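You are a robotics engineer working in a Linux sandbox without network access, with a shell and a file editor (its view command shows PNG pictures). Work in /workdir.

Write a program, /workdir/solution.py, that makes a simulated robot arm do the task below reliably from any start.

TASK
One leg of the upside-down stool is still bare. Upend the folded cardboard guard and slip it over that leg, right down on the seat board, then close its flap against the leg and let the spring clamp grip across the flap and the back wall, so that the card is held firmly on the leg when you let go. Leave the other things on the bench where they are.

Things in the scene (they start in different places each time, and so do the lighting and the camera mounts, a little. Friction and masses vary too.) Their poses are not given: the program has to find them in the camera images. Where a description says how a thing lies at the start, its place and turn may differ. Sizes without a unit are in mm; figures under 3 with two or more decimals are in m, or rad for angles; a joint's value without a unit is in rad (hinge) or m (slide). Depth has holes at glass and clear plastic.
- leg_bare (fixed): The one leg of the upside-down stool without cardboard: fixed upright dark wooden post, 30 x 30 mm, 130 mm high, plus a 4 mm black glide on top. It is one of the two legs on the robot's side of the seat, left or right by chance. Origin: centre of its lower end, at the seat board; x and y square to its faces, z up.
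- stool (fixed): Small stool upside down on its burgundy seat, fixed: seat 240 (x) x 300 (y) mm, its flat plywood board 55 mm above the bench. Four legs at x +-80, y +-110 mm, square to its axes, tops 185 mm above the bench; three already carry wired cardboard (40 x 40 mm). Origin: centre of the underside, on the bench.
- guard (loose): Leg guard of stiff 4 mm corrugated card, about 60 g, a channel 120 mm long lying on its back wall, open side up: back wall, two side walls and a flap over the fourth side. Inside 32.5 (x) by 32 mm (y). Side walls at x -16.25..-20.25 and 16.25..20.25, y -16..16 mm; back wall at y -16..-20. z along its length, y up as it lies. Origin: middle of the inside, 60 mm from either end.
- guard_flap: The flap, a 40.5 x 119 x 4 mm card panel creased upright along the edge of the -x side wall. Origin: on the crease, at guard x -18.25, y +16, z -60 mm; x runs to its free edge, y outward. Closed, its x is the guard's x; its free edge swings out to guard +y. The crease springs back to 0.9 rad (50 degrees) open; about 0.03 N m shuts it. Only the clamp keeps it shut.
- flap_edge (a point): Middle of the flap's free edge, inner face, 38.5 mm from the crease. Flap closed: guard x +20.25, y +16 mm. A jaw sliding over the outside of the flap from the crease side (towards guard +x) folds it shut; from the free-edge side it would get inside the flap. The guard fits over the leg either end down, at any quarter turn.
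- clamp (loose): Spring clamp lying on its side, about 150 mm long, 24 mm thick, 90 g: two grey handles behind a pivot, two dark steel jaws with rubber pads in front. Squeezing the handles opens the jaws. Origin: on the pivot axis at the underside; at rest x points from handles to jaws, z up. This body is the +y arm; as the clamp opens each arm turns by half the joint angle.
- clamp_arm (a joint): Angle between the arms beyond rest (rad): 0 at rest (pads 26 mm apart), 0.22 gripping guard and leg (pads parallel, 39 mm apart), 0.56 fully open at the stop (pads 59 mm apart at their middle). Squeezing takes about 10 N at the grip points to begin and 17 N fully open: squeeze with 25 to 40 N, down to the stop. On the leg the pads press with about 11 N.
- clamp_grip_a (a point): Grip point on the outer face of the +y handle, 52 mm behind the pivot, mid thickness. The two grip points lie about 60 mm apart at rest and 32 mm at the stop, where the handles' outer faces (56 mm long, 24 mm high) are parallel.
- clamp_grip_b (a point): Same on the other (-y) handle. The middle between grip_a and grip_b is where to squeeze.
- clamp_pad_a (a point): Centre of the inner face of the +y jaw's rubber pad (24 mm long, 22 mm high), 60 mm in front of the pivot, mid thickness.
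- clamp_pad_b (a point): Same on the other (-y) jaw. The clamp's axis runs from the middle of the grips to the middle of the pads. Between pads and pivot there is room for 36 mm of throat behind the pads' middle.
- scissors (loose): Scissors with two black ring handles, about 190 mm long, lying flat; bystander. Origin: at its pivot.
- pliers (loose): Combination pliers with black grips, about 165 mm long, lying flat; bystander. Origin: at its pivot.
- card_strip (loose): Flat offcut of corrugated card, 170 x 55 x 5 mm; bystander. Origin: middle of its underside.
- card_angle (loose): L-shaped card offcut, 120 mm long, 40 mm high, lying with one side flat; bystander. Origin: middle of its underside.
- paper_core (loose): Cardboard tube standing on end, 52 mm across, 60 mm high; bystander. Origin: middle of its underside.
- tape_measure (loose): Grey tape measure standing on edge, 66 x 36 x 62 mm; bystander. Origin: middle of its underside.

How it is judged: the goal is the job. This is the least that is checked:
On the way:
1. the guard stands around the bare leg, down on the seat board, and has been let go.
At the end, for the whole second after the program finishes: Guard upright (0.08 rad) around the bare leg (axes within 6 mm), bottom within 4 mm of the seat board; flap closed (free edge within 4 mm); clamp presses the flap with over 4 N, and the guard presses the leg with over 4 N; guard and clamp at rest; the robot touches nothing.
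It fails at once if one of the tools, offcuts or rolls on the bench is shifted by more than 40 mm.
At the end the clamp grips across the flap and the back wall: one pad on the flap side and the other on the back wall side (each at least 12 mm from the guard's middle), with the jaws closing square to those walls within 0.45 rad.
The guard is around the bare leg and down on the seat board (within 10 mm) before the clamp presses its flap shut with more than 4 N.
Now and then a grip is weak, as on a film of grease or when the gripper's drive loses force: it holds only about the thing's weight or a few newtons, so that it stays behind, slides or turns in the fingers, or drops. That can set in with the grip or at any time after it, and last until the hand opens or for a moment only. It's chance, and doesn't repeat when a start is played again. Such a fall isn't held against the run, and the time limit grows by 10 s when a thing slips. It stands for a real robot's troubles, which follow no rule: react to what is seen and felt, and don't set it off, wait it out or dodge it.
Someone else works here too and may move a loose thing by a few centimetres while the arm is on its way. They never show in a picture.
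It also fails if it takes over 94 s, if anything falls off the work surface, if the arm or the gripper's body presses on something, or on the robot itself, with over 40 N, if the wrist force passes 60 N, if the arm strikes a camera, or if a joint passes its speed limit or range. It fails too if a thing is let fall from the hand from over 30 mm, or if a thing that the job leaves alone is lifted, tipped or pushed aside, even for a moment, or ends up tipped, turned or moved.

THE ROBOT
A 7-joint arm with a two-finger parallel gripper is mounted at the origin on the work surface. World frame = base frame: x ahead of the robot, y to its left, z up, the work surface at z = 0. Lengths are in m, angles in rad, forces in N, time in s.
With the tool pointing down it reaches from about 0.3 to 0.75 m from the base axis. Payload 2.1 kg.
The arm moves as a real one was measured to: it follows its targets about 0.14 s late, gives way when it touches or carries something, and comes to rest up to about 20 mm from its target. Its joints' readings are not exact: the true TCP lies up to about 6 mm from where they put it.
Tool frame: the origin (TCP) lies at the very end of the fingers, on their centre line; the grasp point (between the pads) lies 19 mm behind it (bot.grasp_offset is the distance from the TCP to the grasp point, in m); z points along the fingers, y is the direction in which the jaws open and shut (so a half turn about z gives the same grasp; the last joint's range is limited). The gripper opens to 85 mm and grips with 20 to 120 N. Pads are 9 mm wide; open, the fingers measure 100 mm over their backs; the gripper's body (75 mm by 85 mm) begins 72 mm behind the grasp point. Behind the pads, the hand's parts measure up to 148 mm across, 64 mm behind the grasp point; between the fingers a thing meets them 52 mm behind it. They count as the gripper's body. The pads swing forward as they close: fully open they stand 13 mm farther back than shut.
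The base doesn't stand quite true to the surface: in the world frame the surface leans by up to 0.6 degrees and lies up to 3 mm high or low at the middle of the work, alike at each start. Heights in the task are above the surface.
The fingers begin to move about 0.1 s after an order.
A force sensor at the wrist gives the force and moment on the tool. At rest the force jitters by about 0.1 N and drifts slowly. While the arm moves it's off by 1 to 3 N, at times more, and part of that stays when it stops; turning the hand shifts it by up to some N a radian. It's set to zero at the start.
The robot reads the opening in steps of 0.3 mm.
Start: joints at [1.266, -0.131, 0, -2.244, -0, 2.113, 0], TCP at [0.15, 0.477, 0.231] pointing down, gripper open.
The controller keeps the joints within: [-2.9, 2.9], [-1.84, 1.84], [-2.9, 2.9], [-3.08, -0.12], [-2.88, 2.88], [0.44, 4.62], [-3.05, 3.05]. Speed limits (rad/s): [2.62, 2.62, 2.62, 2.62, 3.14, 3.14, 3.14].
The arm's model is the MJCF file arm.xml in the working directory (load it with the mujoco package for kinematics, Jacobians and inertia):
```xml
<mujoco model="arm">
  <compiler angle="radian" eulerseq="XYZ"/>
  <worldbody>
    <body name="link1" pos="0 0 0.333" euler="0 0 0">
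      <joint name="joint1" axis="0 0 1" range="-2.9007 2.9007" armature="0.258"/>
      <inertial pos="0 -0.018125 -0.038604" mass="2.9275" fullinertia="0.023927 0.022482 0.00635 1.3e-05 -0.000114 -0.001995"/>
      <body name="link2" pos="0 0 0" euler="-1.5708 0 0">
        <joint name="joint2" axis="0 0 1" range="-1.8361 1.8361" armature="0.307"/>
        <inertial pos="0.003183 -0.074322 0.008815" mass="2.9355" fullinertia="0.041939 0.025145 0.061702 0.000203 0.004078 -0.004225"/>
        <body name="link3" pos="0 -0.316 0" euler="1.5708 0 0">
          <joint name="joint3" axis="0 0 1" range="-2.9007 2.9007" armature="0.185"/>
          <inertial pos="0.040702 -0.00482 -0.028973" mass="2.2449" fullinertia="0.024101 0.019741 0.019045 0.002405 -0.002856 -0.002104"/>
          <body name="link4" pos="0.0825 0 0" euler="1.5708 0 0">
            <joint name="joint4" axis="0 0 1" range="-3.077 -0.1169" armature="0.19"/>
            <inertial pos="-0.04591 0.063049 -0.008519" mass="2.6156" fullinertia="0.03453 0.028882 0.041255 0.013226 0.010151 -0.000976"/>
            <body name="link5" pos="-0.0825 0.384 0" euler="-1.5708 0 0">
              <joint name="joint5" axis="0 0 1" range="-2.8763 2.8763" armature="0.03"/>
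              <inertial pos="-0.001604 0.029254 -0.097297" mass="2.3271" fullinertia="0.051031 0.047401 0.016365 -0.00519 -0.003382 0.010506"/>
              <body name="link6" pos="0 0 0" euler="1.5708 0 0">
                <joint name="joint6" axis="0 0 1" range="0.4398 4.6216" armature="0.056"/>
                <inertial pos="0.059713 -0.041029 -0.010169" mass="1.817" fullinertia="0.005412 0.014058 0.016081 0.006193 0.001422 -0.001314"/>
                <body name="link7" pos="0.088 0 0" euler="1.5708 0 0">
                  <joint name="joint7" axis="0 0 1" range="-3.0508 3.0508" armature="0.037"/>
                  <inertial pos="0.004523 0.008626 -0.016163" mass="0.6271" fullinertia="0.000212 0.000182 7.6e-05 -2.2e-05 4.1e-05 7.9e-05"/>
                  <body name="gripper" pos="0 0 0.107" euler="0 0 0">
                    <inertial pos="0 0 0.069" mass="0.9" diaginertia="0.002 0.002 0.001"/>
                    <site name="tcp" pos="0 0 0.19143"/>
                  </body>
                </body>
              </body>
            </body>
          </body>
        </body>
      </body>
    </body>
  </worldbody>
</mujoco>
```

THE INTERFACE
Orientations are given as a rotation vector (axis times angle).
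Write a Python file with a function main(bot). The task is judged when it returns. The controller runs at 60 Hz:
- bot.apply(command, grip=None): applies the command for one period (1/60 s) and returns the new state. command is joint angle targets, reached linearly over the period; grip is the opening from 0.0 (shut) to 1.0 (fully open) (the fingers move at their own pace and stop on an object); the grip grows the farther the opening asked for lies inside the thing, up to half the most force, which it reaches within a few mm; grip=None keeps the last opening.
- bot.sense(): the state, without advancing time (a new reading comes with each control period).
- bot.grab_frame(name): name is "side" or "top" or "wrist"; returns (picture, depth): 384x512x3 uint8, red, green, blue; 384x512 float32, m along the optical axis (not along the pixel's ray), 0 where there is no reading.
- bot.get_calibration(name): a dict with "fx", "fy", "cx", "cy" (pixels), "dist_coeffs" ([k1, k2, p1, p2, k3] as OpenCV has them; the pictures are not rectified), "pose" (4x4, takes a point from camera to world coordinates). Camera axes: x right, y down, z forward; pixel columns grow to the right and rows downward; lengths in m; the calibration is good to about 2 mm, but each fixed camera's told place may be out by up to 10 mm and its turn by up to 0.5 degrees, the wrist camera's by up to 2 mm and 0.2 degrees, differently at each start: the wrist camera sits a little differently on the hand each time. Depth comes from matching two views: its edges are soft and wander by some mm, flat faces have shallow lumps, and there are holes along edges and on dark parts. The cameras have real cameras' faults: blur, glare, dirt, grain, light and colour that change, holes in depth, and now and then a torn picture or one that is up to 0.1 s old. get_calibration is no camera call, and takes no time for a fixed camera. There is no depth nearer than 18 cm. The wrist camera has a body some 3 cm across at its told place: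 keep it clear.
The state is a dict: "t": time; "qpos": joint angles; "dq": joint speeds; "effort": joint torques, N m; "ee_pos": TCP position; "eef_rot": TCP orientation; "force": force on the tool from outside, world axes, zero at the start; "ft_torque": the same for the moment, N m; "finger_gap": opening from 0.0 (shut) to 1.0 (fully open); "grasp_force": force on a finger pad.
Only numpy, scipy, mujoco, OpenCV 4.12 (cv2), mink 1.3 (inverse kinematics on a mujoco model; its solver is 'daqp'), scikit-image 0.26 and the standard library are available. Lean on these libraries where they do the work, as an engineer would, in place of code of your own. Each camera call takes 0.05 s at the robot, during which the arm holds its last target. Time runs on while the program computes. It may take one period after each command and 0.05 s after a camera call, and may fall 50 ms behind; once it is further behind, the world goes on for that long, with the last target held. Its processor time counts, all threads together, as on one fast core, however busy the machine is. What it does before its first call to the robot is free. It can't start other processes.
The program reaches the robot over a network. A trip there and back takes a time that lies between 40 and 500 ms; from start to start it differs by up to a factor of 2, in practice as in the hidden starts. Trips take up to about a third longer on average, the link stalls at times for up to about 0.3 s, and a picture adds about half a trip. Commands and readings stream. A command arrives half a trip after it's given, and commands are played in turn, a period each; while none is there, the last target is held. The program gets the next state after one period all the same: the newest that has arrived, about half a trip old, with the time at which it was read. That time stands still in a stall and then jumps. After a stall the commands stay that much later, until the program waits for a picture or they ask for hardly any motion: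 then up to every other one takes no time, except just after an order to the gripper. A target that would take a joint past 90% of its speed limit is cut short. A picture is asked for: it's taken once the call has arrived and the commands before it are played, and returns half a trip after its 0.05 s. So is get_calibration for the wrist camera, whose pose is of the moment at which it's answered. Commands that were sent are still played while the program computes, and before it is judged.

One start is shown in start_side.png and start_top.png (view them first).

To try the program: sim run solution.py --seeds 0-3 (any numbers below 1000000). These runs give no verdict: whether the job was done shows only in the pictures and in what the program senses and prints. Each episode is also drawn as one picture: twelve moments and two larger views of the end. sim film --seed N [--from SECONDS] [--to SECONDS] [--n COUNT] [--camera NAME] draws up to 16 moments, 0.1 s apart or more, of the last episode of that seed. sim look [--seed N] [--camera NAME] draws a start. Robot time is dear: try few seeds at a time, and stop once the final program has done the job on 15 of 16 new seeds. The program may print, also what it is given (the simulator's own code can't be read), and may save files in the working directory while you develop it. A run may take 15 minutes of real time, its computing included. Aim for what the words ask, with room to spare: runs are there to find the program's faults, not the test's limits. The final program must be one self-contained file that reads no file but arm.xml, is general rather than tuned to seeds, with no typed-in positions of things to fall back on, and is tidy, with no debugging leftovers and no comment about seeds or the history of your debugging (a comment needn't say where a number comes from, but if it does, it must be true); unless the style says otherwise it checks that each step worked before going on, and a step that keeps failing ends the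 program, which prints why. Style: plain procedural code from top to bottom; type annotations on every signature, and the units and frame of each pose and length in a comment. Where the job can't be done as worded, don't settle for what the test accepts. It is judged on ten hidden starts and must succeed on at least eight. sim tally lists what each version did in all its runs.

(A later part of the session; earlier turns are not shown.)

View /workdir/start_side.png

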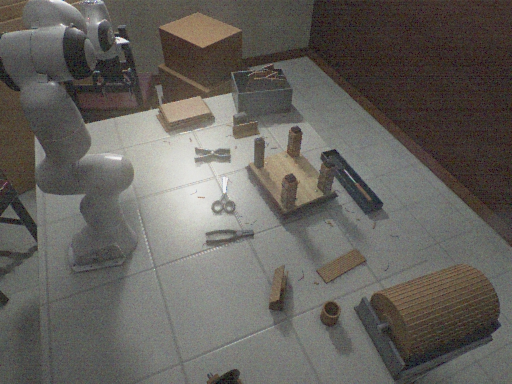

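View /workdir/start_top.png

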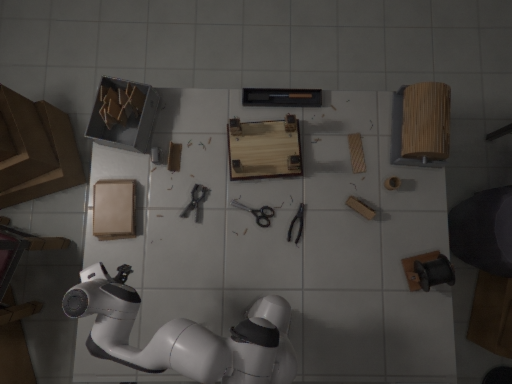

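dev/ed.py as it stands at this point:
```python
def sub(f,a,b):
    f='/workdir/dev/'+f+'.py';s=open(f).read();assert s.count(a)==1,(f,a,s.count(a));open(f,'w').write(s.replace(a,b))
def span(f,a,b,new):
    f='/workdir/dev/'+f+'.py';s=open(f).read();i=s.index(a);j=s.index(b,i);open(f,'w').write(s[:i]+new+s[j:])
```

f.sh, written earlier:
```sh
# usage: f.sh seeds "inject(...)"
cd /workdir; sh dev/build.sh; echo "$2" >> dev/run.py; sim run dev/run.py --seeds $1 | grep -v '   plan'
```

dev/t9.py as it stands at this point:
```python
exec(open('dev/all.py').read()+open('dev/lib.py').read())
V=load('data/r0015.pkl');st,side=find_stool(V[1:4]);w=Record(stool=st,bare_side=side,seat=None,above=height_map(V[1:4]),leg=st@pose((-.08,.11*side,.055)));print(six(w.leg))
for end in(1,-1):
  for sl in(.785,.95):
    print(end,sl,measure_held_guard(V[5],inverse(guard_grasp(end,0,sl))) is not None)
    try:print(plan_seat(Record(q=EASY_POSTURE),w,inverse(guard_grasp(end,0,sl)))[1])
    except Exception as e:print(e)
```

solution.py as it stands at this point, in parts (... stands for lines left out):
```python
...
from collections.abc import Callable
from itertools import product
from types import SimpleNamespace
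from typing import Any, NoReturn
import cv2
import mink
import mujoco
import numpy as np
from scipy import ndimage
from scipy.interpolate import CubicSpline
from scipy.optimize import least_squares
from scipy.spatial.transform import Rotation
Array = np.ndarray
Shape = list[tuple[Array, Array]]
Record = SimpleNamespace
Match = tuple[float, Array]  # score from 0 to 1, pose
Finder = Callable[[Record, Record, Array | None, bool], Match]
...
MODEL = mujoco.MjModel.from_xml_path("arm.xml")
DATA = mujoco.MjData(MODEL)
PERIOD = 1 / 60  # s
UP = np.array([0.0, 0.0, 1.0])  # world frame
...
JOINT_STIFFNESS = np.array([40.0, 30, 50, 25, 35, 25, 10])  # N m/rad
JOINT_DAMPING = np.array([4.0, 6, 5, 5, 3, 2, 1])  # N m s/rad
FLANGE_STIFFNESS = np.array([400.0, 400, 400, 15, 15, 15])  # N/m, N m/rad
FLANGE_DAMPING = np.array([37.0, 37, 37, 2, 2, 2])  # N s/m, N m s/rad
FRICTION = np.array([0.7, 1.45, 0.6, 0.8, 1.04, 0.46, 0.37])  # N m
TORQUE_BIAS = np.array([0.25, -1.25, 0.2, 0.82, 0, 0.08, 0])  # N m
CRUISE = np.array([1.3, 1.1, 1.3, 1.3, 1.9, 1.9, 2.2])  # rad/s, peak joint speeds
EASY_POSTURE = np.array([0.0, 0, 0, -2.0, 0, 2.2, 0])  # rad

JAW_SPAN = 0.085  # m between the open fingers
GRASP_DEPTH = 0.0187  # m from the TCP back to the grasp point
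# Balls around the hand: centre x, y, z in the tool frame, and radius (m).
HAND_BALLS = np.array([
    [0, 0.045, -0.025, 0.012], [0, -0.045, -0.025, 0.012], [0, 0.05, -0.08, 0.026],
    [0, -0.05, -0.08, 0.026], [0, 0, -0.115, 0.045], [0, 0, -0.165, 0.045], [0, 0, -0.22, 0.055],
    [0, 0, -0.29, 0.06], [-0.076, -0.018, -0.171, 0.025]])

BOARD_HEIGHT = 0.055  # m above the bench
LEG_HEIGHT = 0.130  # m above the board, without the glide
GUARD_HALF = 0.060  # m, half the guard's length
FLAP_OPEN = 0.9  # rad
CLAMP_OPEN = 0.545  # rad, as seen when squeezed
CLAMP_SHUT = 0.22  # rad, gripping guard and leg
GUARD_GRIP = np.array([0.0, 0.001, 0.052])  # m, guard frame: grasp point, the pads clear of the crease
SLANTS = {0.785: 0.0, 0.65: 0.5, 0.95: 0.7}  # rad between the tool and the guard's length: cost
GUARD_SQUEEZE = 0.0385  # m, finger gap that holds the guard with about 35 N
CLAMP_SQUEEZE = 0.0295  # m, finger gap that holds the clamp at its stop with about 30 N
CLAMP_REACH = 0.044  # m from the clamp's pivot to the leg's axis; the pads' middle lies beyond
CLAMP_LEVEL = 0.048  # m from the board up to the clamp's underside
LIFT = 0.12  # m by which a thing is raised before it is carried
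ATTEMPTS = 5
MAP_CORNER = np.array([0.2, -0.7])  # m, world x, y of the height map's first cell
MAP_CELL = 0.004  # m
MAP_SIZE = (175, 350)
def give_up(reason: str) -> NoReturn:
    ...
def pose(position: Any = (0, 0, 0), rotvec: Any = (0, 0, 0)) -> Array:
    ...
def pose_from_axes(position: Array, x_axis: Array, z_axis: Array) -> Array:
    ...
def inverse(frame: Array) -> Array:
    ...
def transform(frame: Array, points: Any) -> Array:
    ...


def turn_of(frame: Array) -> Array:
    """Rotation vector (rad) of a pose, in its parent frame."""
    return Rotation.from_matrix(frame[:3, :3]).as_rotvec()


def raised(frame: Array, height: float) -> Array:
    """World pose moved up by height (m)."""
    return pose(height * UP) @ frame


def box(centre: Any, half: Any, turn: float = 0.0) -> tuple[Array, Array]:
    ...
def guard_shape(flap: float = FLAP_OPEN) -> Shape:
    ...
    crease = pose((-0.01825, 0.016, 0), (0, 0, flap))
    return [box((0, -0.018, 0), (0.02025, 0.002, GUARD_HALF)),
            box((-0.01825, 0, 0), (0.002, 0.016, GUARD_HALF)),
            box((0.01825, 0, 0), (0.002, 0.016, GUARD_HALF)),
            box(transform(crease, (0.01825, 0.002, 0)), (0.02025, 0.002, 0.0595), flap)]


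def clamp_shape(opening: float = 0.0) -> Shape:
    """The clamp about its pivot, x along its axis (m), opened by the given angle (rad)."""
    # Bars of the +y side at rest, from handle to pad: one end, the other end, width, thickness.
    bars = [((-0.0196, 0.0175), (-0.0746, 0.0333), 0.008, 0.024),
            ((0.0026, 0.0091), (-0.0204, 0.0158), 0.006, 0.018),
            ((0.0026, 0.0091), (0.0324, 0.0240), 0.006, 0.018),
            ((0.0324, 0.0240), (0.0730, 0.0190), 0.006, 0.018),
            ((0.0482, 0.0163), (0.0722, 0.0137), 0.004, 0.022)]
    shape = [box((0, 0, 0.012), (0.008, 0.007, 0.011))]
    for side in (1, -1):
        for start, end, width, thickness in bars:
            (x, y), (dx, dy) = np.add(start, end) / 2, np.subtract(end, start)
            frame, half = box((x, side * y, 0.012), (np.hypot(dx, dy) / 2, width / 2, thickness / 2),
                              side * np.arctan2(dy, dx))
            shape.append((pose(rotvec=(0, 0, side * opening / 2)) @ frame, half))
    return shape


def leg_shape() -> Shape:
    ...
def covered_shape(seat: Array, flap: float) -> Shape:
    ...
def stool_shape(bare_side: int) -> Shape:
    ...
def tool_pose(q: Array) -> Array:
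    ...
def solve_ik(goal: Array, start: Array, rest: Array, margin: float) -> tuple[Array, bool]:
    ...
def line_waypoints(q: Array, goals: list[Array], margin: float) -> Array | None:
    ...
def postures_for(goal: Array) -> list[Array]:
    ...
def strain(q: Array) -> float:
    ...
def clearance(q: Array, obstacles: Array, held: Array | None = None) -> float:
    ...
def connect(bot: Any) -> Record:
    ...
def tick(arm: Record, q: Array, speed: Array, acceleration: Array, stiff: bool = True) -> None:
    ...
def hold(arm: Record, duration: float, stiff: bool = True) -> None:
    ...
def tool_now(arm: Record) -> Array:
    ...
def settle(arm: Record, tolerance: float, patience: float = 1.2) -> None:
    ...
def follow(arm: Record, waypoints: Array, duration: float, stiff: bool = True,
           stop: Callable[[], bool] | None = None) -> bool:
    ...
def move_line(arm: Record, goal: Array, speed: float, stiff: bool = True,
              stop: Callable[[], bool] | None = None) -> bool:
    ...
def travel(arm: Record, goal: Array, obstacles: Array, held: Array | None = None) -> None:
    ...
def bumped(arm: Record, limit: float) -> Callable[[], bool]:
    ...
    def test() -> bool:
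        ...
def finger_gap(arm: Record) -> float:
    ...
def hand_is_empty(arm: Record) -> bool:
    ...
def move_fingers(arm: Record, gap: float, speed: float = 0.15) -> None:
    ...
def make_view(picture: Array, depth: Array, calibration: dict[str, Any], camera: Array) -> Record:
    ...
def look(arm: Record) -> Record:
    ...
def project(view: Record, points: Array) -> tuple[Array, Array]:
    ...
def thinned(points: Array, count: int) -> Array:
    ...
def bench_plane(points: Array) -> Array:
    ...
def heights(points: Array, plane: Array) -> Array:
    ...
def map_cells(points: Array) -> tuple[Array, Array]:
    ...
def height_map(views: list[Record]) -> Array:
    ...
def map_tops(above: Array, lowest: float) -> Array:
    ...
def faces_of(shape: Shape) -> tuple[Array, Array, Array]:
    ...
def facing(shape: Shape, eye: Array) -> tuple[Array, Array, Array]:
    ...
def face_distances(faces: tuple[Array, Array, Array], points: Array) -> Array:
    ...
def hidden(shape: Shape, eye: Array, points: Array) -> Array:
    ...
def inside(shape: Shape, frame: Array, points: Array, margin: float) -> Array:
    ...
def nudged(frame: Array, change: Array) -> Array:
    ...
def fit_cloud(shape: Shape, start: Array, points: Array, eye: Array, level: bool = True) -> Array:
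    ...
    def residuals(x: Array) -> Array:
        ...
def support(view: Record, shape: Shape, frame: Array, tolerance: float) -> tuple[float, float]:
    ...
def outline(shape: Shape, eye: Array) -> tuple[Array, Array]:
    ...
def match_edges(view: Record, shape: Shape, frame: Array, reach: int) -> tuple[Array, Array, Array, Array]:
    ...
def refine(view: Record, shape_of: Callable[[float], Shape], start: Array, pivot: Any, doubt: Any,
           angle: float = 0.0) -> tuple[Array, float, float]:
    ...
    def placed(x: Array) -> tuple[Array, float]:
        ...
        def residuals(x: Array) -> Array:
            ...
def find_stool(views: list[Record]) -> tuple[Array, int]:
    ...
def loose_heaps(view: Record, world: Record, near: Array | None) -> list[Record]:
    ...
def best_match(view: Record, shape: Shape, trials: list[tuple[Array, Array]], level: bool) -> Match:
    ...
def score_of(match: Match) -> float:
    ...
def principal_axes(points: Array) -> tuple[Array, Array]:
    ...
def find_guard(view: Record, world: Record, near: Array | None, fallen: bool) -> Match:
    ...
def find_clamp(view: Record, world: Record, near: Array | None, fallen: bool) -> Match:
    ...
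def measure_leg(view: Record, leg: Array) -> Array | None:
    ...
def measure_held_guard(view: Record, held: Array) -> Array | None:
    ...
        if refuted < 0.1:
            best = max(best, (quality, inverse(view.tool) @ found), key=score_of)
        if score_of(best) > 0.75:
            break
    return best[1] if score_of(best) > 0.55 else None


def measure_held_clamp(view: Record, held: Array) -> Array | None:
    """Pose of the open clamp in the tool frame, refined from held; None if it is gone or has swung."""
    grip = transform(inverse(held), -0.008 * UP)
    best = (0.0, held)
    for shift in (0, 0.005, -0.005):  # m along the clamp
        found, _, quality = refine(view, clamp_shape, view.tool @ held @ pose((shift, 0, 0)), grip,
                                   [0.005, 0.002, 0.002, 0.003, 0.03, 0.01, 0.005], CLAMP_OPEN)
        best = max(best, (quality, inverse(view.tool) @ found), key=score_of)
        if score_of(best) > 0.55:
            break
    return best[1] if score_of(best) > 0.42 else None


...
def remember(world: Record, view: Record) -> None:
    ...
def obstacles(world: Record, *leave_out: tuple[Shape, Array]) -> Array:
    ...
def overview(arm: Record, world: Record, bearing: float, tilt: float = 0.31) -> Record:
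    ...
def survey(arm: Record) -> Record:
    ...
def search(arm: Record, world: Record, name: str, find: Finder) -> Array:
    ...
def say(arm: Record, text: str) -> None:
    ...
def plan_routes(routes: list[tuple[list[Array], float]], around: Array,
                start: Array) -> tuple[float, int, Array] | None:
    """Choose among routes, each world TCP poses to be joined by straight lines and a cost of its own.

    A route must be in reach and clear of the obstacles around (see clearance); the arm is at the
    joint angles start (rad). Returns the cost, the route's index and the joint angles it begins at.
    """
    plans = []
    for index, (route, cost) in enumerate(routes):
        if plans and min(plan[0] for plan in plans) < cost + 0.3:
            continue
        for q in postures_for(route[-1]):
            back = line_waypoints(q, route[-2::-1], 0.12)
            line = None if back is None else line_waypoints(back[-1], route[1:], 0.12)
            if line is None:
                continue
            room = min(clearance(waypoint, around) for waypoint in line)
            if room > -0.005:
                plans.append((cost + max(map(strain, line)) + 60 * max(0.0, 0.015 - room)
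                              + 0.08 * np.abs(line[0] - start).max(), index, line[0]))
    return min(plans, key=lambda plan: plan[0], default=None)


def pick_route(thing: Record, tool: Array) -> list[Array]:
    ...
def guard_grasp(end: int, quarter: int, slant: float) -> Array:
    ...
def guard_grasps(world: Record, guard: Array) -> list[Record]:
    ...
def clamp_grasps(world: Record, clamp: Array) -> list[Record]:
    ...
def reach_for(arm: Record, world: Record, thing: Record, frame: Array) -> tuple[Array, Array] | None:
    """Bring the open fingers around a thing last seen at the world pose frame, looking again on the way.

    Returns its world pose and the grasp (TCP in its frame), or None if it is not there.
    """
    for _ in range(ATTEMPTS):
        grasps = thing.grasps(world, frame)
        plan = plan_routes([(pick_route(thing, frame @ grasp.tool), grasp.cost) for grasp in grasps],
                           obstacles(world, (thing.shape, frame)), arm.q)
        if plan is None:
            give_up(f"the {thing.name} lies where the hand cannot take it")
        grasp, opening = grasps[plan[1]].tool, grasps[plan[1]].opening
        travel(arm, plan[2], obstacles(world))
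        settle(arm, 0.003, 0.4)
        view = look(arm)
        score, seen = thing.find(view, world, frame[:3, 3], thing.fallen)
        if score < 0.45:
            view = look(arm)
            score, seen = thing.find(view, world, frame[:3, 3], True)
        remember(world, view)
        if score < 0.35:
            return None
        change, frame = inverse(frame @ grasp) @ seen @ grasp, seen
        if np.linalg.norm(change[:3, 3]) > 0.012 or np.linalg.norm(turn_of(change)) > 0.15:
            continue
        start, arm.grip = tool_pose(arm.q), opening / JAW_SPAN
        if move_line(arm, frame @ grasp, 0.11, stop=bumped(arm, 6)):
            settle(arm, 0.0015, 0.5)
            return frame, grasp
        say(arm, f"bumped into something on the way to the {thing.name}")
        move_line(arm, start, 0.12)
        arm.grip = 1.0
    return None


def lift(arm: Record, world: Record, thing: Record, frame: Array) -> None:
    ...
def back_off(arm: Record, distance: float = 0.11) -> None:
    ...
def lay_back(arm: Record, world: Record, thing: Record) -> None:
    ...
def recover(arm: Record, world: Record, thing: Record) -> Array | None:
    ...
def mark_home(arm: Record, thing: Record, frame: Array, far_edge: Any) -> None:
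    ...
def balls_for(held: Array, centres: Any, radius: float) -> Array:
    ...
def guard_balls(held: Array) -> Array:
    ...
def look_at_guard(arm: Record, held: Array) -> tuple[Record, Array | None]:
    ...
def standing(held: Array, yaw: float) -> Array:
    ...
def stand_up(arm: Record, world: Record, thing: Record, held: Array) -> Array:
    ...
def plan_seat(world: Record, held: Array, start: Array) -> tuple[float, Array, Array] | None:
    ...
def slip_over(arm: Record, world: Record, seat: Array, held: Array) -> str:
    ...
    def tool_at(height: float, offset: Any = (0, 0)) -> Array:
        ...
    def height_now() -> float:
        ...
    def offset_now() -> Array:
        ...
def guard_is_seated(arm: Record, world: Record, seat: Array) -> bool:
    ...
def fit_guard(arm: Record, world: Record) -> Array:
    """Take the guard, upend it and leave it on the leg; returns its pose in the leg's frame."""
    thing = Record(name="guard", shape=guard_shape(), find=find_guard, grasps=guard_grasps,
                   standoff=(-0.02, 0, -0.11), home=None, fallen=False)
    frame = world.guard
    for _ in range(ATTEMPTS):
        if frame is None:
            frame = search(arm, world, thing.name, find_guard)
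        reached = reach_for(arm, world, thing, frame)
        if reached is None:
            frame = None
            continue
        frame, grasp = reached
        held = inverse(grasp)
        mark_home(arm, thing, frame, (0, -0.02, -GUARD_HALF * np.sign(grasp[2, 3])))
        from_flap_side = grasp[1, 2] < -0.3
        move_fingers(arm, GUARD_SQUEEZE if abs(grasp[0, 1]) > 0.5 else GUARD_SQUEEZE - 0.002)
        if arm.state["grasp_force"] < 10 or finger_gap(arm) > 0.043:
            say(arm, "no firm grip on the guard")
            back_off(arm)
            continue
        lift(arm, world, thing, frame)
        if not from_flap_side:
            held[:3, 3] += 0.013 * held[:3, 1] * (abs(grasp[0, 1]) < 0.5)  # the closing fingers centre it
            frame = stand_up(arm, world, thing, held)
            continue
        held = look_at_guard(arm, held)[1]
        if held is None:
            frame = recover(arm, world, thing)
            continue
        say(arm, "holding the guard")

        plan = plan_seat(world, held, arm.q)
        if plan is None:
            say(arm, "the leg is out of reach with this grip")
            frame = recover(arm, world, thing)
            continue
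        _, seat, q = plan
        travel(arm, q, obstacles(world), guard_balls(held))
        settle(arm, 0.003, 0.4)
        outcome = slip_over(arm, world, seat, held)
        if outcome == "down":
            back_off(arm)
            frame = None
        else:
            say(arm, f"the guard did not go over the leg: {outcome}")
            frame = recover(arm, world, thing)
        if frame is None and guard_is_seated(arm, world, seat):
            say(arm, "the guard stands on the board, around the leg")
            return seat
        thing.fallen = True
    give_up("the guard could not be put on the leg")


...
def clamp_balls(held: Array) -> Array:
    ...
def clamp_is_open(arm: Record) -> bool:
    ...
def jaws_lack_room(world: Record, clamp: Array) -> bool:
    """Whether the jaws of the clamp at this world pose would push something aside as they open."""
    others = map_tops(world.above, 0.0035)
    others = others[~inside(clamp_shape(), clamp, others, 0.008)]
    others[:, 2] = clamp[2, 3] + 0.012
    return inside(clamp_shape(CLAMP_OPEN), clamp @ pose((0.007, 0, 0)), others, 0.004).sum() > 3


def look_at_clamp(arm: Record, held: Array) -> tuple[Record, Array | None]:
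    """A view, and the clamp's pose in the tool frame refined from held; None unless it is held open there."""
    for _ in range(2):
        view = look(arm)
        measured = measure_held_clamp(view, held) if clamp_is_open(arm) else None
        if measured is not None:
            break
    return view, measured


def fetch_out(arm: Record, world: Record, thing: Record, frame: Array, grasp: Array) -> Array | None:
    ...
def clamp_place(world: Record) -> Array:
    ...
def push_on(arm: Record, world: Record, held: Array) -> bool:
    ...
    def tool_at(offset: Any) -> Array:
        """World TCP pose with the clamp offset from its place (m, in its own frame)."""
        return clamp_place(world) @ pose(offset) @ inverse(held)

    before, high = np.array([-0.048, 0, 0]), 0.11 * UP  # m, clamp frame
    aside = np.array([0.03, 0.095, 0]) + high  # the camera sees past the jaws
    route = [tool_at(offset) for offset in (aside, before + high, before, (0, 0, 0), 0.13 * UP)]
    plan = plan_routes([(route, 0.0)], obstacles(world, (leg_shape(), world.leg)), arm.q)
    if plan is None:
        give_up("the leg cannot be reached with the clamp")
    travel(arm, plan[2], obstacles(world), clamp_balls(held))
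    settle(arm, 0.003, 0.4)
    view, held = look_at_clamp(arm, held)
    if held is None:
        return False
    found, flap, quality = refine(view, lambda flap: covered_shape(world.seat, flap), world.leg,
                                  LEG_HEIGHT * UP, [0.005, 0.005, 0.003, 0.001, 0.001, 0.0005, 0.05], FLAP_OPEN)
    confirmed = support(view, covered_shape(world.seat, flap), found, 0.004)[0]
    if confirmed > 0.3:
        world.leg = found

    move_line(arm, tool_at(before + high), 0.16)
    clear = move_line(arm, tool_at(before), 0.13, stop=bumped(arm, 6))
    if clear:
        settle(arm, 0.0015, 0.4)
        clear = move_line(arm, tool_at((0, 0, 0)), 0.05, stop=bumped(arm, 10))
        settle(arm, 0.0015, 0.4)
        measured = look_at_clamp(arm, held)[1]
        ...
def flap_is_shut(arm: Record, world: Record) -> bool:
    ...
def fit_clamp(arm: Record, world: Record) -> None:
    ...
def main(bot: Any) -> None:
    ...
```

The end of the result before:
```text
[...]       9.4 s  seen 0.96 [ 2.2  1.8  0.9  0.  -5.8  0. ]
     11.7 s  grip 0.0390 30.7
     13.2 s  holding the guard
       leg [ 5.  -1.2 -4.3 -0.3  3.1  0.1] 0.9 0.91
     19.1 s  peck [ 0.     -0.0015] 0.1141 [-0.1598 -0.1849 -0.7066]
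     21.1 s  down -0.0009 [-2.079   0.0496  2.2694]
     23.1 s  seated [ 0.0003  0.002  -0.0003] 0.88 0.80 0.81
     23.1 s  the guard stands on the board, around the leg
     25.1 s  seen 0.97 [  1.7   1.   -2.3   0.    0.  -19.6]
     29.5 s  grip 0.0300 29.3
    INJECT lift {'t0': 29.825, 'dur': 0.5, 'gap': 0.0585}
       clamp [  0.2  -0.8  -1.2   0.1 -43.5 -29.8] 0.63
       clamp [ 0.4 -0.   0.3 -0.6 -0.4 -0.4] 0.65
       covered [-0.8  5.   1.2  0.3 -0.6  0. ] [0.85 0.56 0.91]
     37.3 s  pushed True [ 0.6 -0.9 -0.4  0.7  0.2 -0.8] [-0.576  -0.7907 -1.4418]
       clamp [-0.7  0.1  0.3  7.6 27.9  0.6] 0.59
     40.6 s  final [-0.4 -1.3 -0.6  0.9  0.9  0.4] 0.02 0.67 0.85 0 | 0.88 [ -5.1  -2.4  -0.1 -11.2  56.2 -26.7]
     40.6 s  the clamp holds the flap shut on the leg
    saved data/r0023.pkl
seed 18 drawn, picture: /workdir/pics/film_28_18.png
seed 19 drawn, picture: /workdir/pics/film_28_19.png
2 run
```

```bash
cd /workdir; cat > dev/t15.py <<'E'
exec(open('solution.py').read()+open('dev/lib.py').read())
held=inverse(pose((-0.007, 0, 0.006)) @clamp_grasps(0,0)[0].tool);grip=transform(inverse(held),-.008*UP)
rear=lambda a:[clamp_shape(a)[i] for i in(0,1,2,3,6,7,8)]
for f in sorted(glob.glob('data/r*'))[2:]:
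    log,fr,cal=pickle.load(open(f,'rb'));V=load(f);o=[]
    for v,F in zip(V,fr):
        if F['n']=='wrist' and F['s']['finger_gap']<.4 and F['s']['finger_gap']>.3:
            r=[refine(v,sh,v.tool@held,grip,[0.005, 0.002, 0.002, 0.003, 0.03, 0.02, 0.005],CLAMP_OPEN)[2] for sh in(clamp_shape,rear)]
            r.append(refine(v,rear,v.tool@held@pose(grip,(0,.3,0))@pose(-grip),grip,[0.005, 0.002, 0.002, 0.003, 0.03, 0.02, 0.005],CLAMP_OPEN)[2])
            o.append(('%.2f/%.2f/%.2f'%tuple(r))+('*' if F['s']['grasp_force']<5 else ''))
    print(f[5:10],*o)
E
OMP_NUM_THREADS=1 OPENBLAS_NUM_THREADS=1 python dev/t15.py
```

```text
r0002 0.62/0.60/0.60 0.64/0.63/0.63 0.58/0.63/0.63
r0003 0.67/0.66/0.65 0.67/0.65/0.64 0.64/0.67/0.66
r0004 0.63/0.63/0.62 0.64/0.65/0.59 0.61/0.64/0.62
r0005 0.66/0.69/0.69 0.67/0.68/0.62 0.55/0.62/0.61
r0006 0.64/0.60/0.60 0.67/0.64/0.65 0.59/0.64/0.63
r0007 0.64/0.65/0.66 0.65/0.70/0.67
r0008 0.63/0.64/0.62 0.65/0.65/0.61 0.62/0.66/0.63
r0009 0.63/0.63/0.63 0.65/0.65/0.62 0.56/0.61/0.62
r0010 0.64/0.64/0.62 0.67/0.69/0.68 0.58/0.65/0.65
r0011 0.65/0.68/0.66 0.67/0.73/0.67 0.58/0.68/0.67
r0012 0.66/0.68/0.66 0.69/0.70/0.67 0.63/0.67/0.65
r0013 0.63/0.65/0.64 0.66/0.65/0.63 0.61/0.66/0.65
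r0014 0.61/0.62/0.62 0.64/0.65/0.64 0.59/0.62/0.60
r0015
r0016 0.65/0.66/0.65 0.65/0.66/0.64 0.56/0.63/0.64
r0017 0.68/0.66/0.64 0.68/0.66/0.65 0.60/0.66/0.60
r0018 0.65/0.66/0.64 0.19/0.28/0.29* 0.19/0.26/0.29*
r0019 0.68/0.68/0.62 0.21/0.28/0.27* 0.19/0.28/0.24*
r0020 0.61/0.60/0.61 0.24/0.27/0.25* 0.28/0.26/0.25* 0.63/0.61/0.59 0.64/0.62/0.59 0.52/0.61/0.63
r0021 0.67/0.66/0.64 0.21/0.23/0.22* 0.22/0.22/0.23* 0.66/0.68/0.66 0.67/0.68/0.71 0.60/0.63/0.63
r0022 0.66/0.67/0.64 0.22/0.28/0.20* 0.22/0.29/0.22* 0.62/0.63/0.65 0.67/0.66/0.66 0.59/0.65/0.65
r0023 0.63/0.65/0.63 0.65/0.67/0.64 0.60/0.65/0.64
r0024 0.61/0.63/0.61 0.68/0.66/0.60 0.32/0.54/0.53
```

```bash
cd /workdir/dev; python - <<'E'
from ed import *
sub('p1_head','''def clamp_shape(opening: float = 0.0) -> Shape:
    """The clamp about its pivot, x along its axis (m), opened by the given angle (rad)."""''','''def clamp_shape(opening: float = 0.0, tips: bool = True) -> Shape:
    """The clamp about its pivot, x along its axis (m), opened by an angle (rad); with its jaws' tips or not."""''')
sub('p1_head','for start, end, width, thickness in bars:','for start, end, width, thickness in bars if tips else bars[:3]:')
sub('p1_head','''[0, 0.045, -0.025, 0.012], [0, -0.045, -0.025, 0.012], [0, 0.05, -0.08, 0.026],
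    [0, -0.05, -0.08, 0.026], [0, 0, -0.115, 0.045], [0, 0, -0.165, 0.045], [0, 0, -0.22, 0.055],
    [0, 0, -0.29, 0.06], [-0.076, -0.018, -0.171, 0.025]])''','''[0, 0.045, -0.025, 0.012], [0, -0.045, -0.025, 0.012], [0, 0.048, -0.05, 0.016],
    [0, -0.048, -0.05, 0.016], [0, 0.05, -0.08, 0.026], [0, -0.05, -0.08, 0.026],
    [0, 0, -0.115, 0.045], [0, 0, -0.165, 0.045], [0, 0, -0.22, 0.055], [0, 0, -0.29, 0.06],
    [-0.076, -0.018, -0.171, 0.025]])''')
sub('p4_find','''def measure_held_clamp(view: Record, held: Array) -> Array | None:
    """Pose of the open clamp in the tool frame, refined from held; None if it is gone or has swung."""''','''def measure_held_clamp(view: Record, held: Array, tips: bool) -> Array | None:
    """Pose of the open clamp in the tool frame, refined from held; None if it is gone or has swung far.

    tips says whether the jaws' tips are in view.
    """''')
sub('p4_find','''refine(view, clamp_shape, view.tool @ held @ pose((shift, 0, 0)), grip,
''','''refine(view, lambda opening: clamp_shape(opening, tips),
                                   view.tool @ held @ pose((shift, 0, 0)), grip,
''')
sub('p5_steps','def look_at_clamp(arm: Record, held: Array)','def look_at_clamp(arm: Record, held: Array, tips: bool = True)')
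sub('p5_steps','measure_held_clamp(view, held)','measure_held_clamp(view, held, tips)')
sub('p5_steps','measured = look_at_clamp(arm, held)[1]','measured = look_at_clamp(arm, held, tips=False)[1]')
sub('p5_steps','''            if room > -0.005:
                plans.append((cost + max(map(strain, line)) + 60 * max(0.0, 0.015 - room)''','''            if room > -0.005:
                cramped = 60 * max(0.0, 0.015 - room) + 3 * (room < 0.003)
                plans.append((cost + max(map(strain, line)) + cramped''')
span('p5_steps','''    for _ in range(ATTEMPTS):
        grasps =''','        travel(arm, plan[2], obstacles(world))','''    blocked = []  # world TCP poses that the hand did not get to
    for _ in range(ATTEMPTS):
        grasps = [grasp for grasp in thing.grasps(world, frame)
                  if not any(is_near(frame @ grasp.tool, tool) for tool in blocked)]
        plan = plan_routes([(pick_route(thing, frame @ grasp.tool), grasp.cost) for grasp in grasps],
                           obstacles(world, (thing.shape, frame)), arm.q)
        if plan is None:
            break
        grasp, opening = grasps[plan[1]].tool, grasps[plan[1]].opening
''')
span('p5_steps','        change, frame = inverse','def lift','''        planned, frame = frame @ grasp, seen
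        if not is_near(planned, frame @ grasp):
            continue
        start, arm.grip = tool_pose(arm.q), opening / JAW_SPAN
        if move_line(arm, frame @ grasp, 0.06 if thing.fallen else 0.1, stop=bumped(arm, 6)):
            settle(arm, 0.0015, 0.5)
            return frame, grasp
        say(arm, f"bumped into something on the way to the {thing.name}")
        move_line(arm, start, 0.12)
        move_fingers(arm, JAW_SPAN)
        if thing.fallen:
            blocked.append(frame @ grasp)
        thing.fallen = True
        view = look(arm)
        remember(world, view)
        frame = max(thing.find(view, world, frame[:3, 3], True), (0.45, frame), key=score_of)[1]
    give_up(f"the {thing.name} lies where the hand cannot take it")


''')
sub('p1_head','def raised','''def is_near(frame: Array, other: Array) -> bool:
    """Whether two poses in one frame are within 0.012 m and 0.15 rad of each other."""
    change = inverse(frame) @ other
    return np.linalg.norm(change[:3, 3]) < 0.012 and np.linalg.norm(turn_of(change)) < 0.15


def raised''')
E
cd ..; sh dev/f.sh 15 "inject('travel',2,1.3,.6,.07)" | grep -v '   held\|   clamp \[\|arch'; sh dev/f.sh 20-21 "inject('lift',2,.3,.35,.064)" | grep -v '   held\|arch'
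```

```text
seed 15: ran (67.48 s, 3.47 s of it while the program computed)
  peaks (forces smoothed over 0.04 s; joint_speed as a share of its limit): {'wrist_N': 16.59, 'joint_speed': 0.69}
  printed:
    stool widths [0.0259 0.037 ] 1
    guard 0.88 [0.4881 0.3715 0.0192]
    clamp 0.87 [ 0.5009 -0.3176  0.0006]
      8.1 s  seen 0.91 [-2.6 -0.2  3.4  0.  -1.3  0. ]
     10.6 s  grip 0.0390 29.9
     12.0 s  holding the guard
       leg [-0.8 -1.7 -3.8  3.6 -1.7  0.1] 0.72 0.91
     18.1 s  peck [ 0.     -0.0015] 0.1139 [-0.0198 -0.399   0.2976]
     20.1 s  down 0.0012 [-2.4481 -1.2187  2.8332]
     22.0 s  seated [ 0.0032 -0.0001  0.0013] 0.91 0.82 0.66
     22.0 s  the guard stands on the board, around the leg
     24.3 s  seen 0.98 [-0.9  3.1  2.4  0.   0.  -1.6]
       jaws 0
     27.7 s  grip 0.0303 32.3
    INJECT travel {'t0': 30.4333, 'dur': 0.6, 'gap': 0.07}
     32.0 s  the clamp is not in the hand
     [ 0.9999  0.0155  0.      0.1167]
     [ 0.      0.      1.      0.001 ]]
     37.2 s  seen 0.96 [  1.1   3.    0.    0.    0.  -16.8]
     39.7 s  the clamp lies in a tight spot; moving it
     50.3 s  seen 0.98 [  4.6   1.1  -0.    0.    0.  -13.6]
       jaws 0
     54.3 s  grip 0.0303 31.5
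       covered [-1.1  3.6  1.7  1.  -0.6 -0. ] [0.95 0.61 0.81]
     62.6 s  pushed True [ 0.   0.9  0.9 -1.7  0.9  2.6] [-0.304  -1.5567 -0.9661]
     65.8 s  final [ 0.4 -2.6  0.6 -2.1 -1.1 -1.4] 0.09 0.75 0.87 0 | 0.78 [ -4.2  -1.1  -3.4  -5.8  36.5 -38.4]
     65.8 s  the clamp holds the flap shut on the leg
    saved data/r0025.pkl
seed 15 drawn, picture: /workdir/pics/film_29_15.png
1 run
seed 20: ran (59.58 s, 2.94 s of it while the program computed)
  peaks (forces smoothed over 0.04 s; joint_speed as a share of its limit): {'wrist_N': 24.16, 'joint_speed': 0.69}; upsets: ['guard was moved 26 mm at 8.1 s']
  printed:
    stool widths [0.0288 0.0375] 1
    guard 0.91 [0.4244 0.342  0.019 ]
    clamp 0.83 [ 0.4865 -0.3635 -0.0011]
      9.2 s  seen 0.93 [-18.7  -0.8 -15.7   0.   -9.9   0. ]
     10.7 s  seen 0.96 [-0.5  0.1  0.1  0.   3.   0. ]
     13.3 s  grip 0.0390 31.1
     14.8 s  holding the guard
       leg [ -1.7  -4.9  -0.9 -11.8  -0.2   0.1] 0.91 0.94
     20.7 s  peck [ 0.     -0.0015] 0.1139 [ 0.5913 -1.2    -0.4509]
     22.7 s  down 0.0015 [-0.7936 -1.0515  4.4848]
     24.7 s  seated [ 0.0005 -0.0041  0.002 ] 0.90 0.81 0.68
     24.7 s  the guard stands on the board, around the leg
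     27.2 s  seen 0.97 [ -1.7   1.1   3.3   0.    0.  -15.4]
       jaws 3
     30.6 s  grip 0.0303 31.5
    INJECT lift {'t0': 30.900000000000002, 'dur': 0.35, 'gap': 0.064}
     32.3 s  the clamp is not in the hand
     [-0.7215  0.6924  0.     -0.2726]
     [ 0.      0.      1.     -0.0011]]
     39.2 s  seen 0.97 [ 2.2  1.7  4.8  0.   0.  -8.6]
       jaws 1
     43.4 s  grip 0.0303 32.5
       clamp [ -2.   -1.8  -4.2   1.7  27.5 -26.2] 0.49
       clamp [  0.4  -2.   -4.3  -1.4   6.7 -27.1] 0.51
       clamp [ -7.   -0.1  -0.9  -1.4 -32.9 -12.6] 0.31
       clamp [ -1.3  -1.6   5.5  11.  -31.3 -36.4] 0.69
       covered [ 2.4  1.4  4.8  2.8 -0.7  0. ] [0.97 0.5  0.72]
     54.7 s  pushed True [-0.7  1.4  0.9 -0.1  1.7 -2.9] [-0.266  -0.9394 -0.8272]
       clamp [-1.8  0.8 -1.9 11.2 58.7  8.8] 0.69
     58.0 s  final [-1.8  0.4 -0.7  0.1  6.5  0.4] 0.14 0.70 0.85 0 | 0.67 [ -4.1  -0.4  -3.6  -0.6  30.9 -31.1]
     58.0 s  the clamp holds the flap shut on the leg
    saved data/r0027.pkl
seed 21: ran (58.13 s, 2.2 s of it while the program computed)
  peaks (forces smoothed over 0.04 s; joint_speed as a share of its limit): {'wrist_N': 8.47, 'joint_speed': 0.69}
  printed:
    stool widths [0.0369 0.0275] -1
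    guard 0.89 [ 0.4166 -0.3319  0.0191]
    clamp 0.83 [ 0.4777  0.3942 -0.0005]
      8.5 s  seen 0.90 [ -0.9   2.9  -2.1   0.  -12.9   0. ]
     11.0 s  grip 0.0393 32.4
     12.4 s  holding the guard
       leg [-3.  -1.  -1.9 -5.1 -1.1  0.1] 0.76 0.95
     19.0 s  peck [ 0.     -0.0015] 0.1138 [ 0.0702 -0.3664 -0.3507]
     20.9 s  down 0.0017 [-4.6021  0.8031  6.6137]
     22.9 s  seated [ 0.0014 -0.0025  0.0016] 0.90 0.84 0.69
     22.9 s  the guard stands on the board, around the leg
     27.1 s  seen 0.98 [  2.8  -6.1  -1.6   0.    0.  -13.5]
       jaws 0
     30.5 s  grip 0.0303 31.2
    INJECT lift {'t0': 30.7667, 'dur': 0.35, 'gap': 0.064}
     32.1 s  the clamp is not in the hand
     [ 0.1001  0.995   0.      0.3997]
     [ 0.      0.      1.     -0.0005]]
     38.1 s  seen 0.97 [  3.3  -5.7  -1.7   0.    0.  -29. ]
       jaws 0
     42.1 s  grip 0.0303 31.3
       clamp [  0.9  -0.4   3.1   2.8 -21.1  -5.2] 0.66
       clamp [-0.3  0.  -0.9 -0.1  3.1 -0. ] 0.67
       covered [ 3.2 -2.5  2.5  0.8 -0.4  0. ] [0.9  0.75 0.95]
     53.2 s  pushed True [ 0.6  0.7 -0.1  0.7  0.4 -1.7] [-0.7183  0.3706 -1.5296]
       clamp [-0.   0.7 -0.9  4.5 16.9  8.5] 0.61
     56.4 s  final [-1.6  2.7 -0.4  0.7  2.8  8.9] 0.05 0.76 0.91 0 | 0.85 [-5.5  2.9 -2.7 -1.2 26.5 -9.2]
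     56.4 s  the clamp holds the flap shut on the leg
    saved data/r0026.pkl
seed 20 drawn, picture: /workdir/pics/film_31_20.png
seed 21 drawn, picture: /workdir/pics/film_31_21.png
2 run
```

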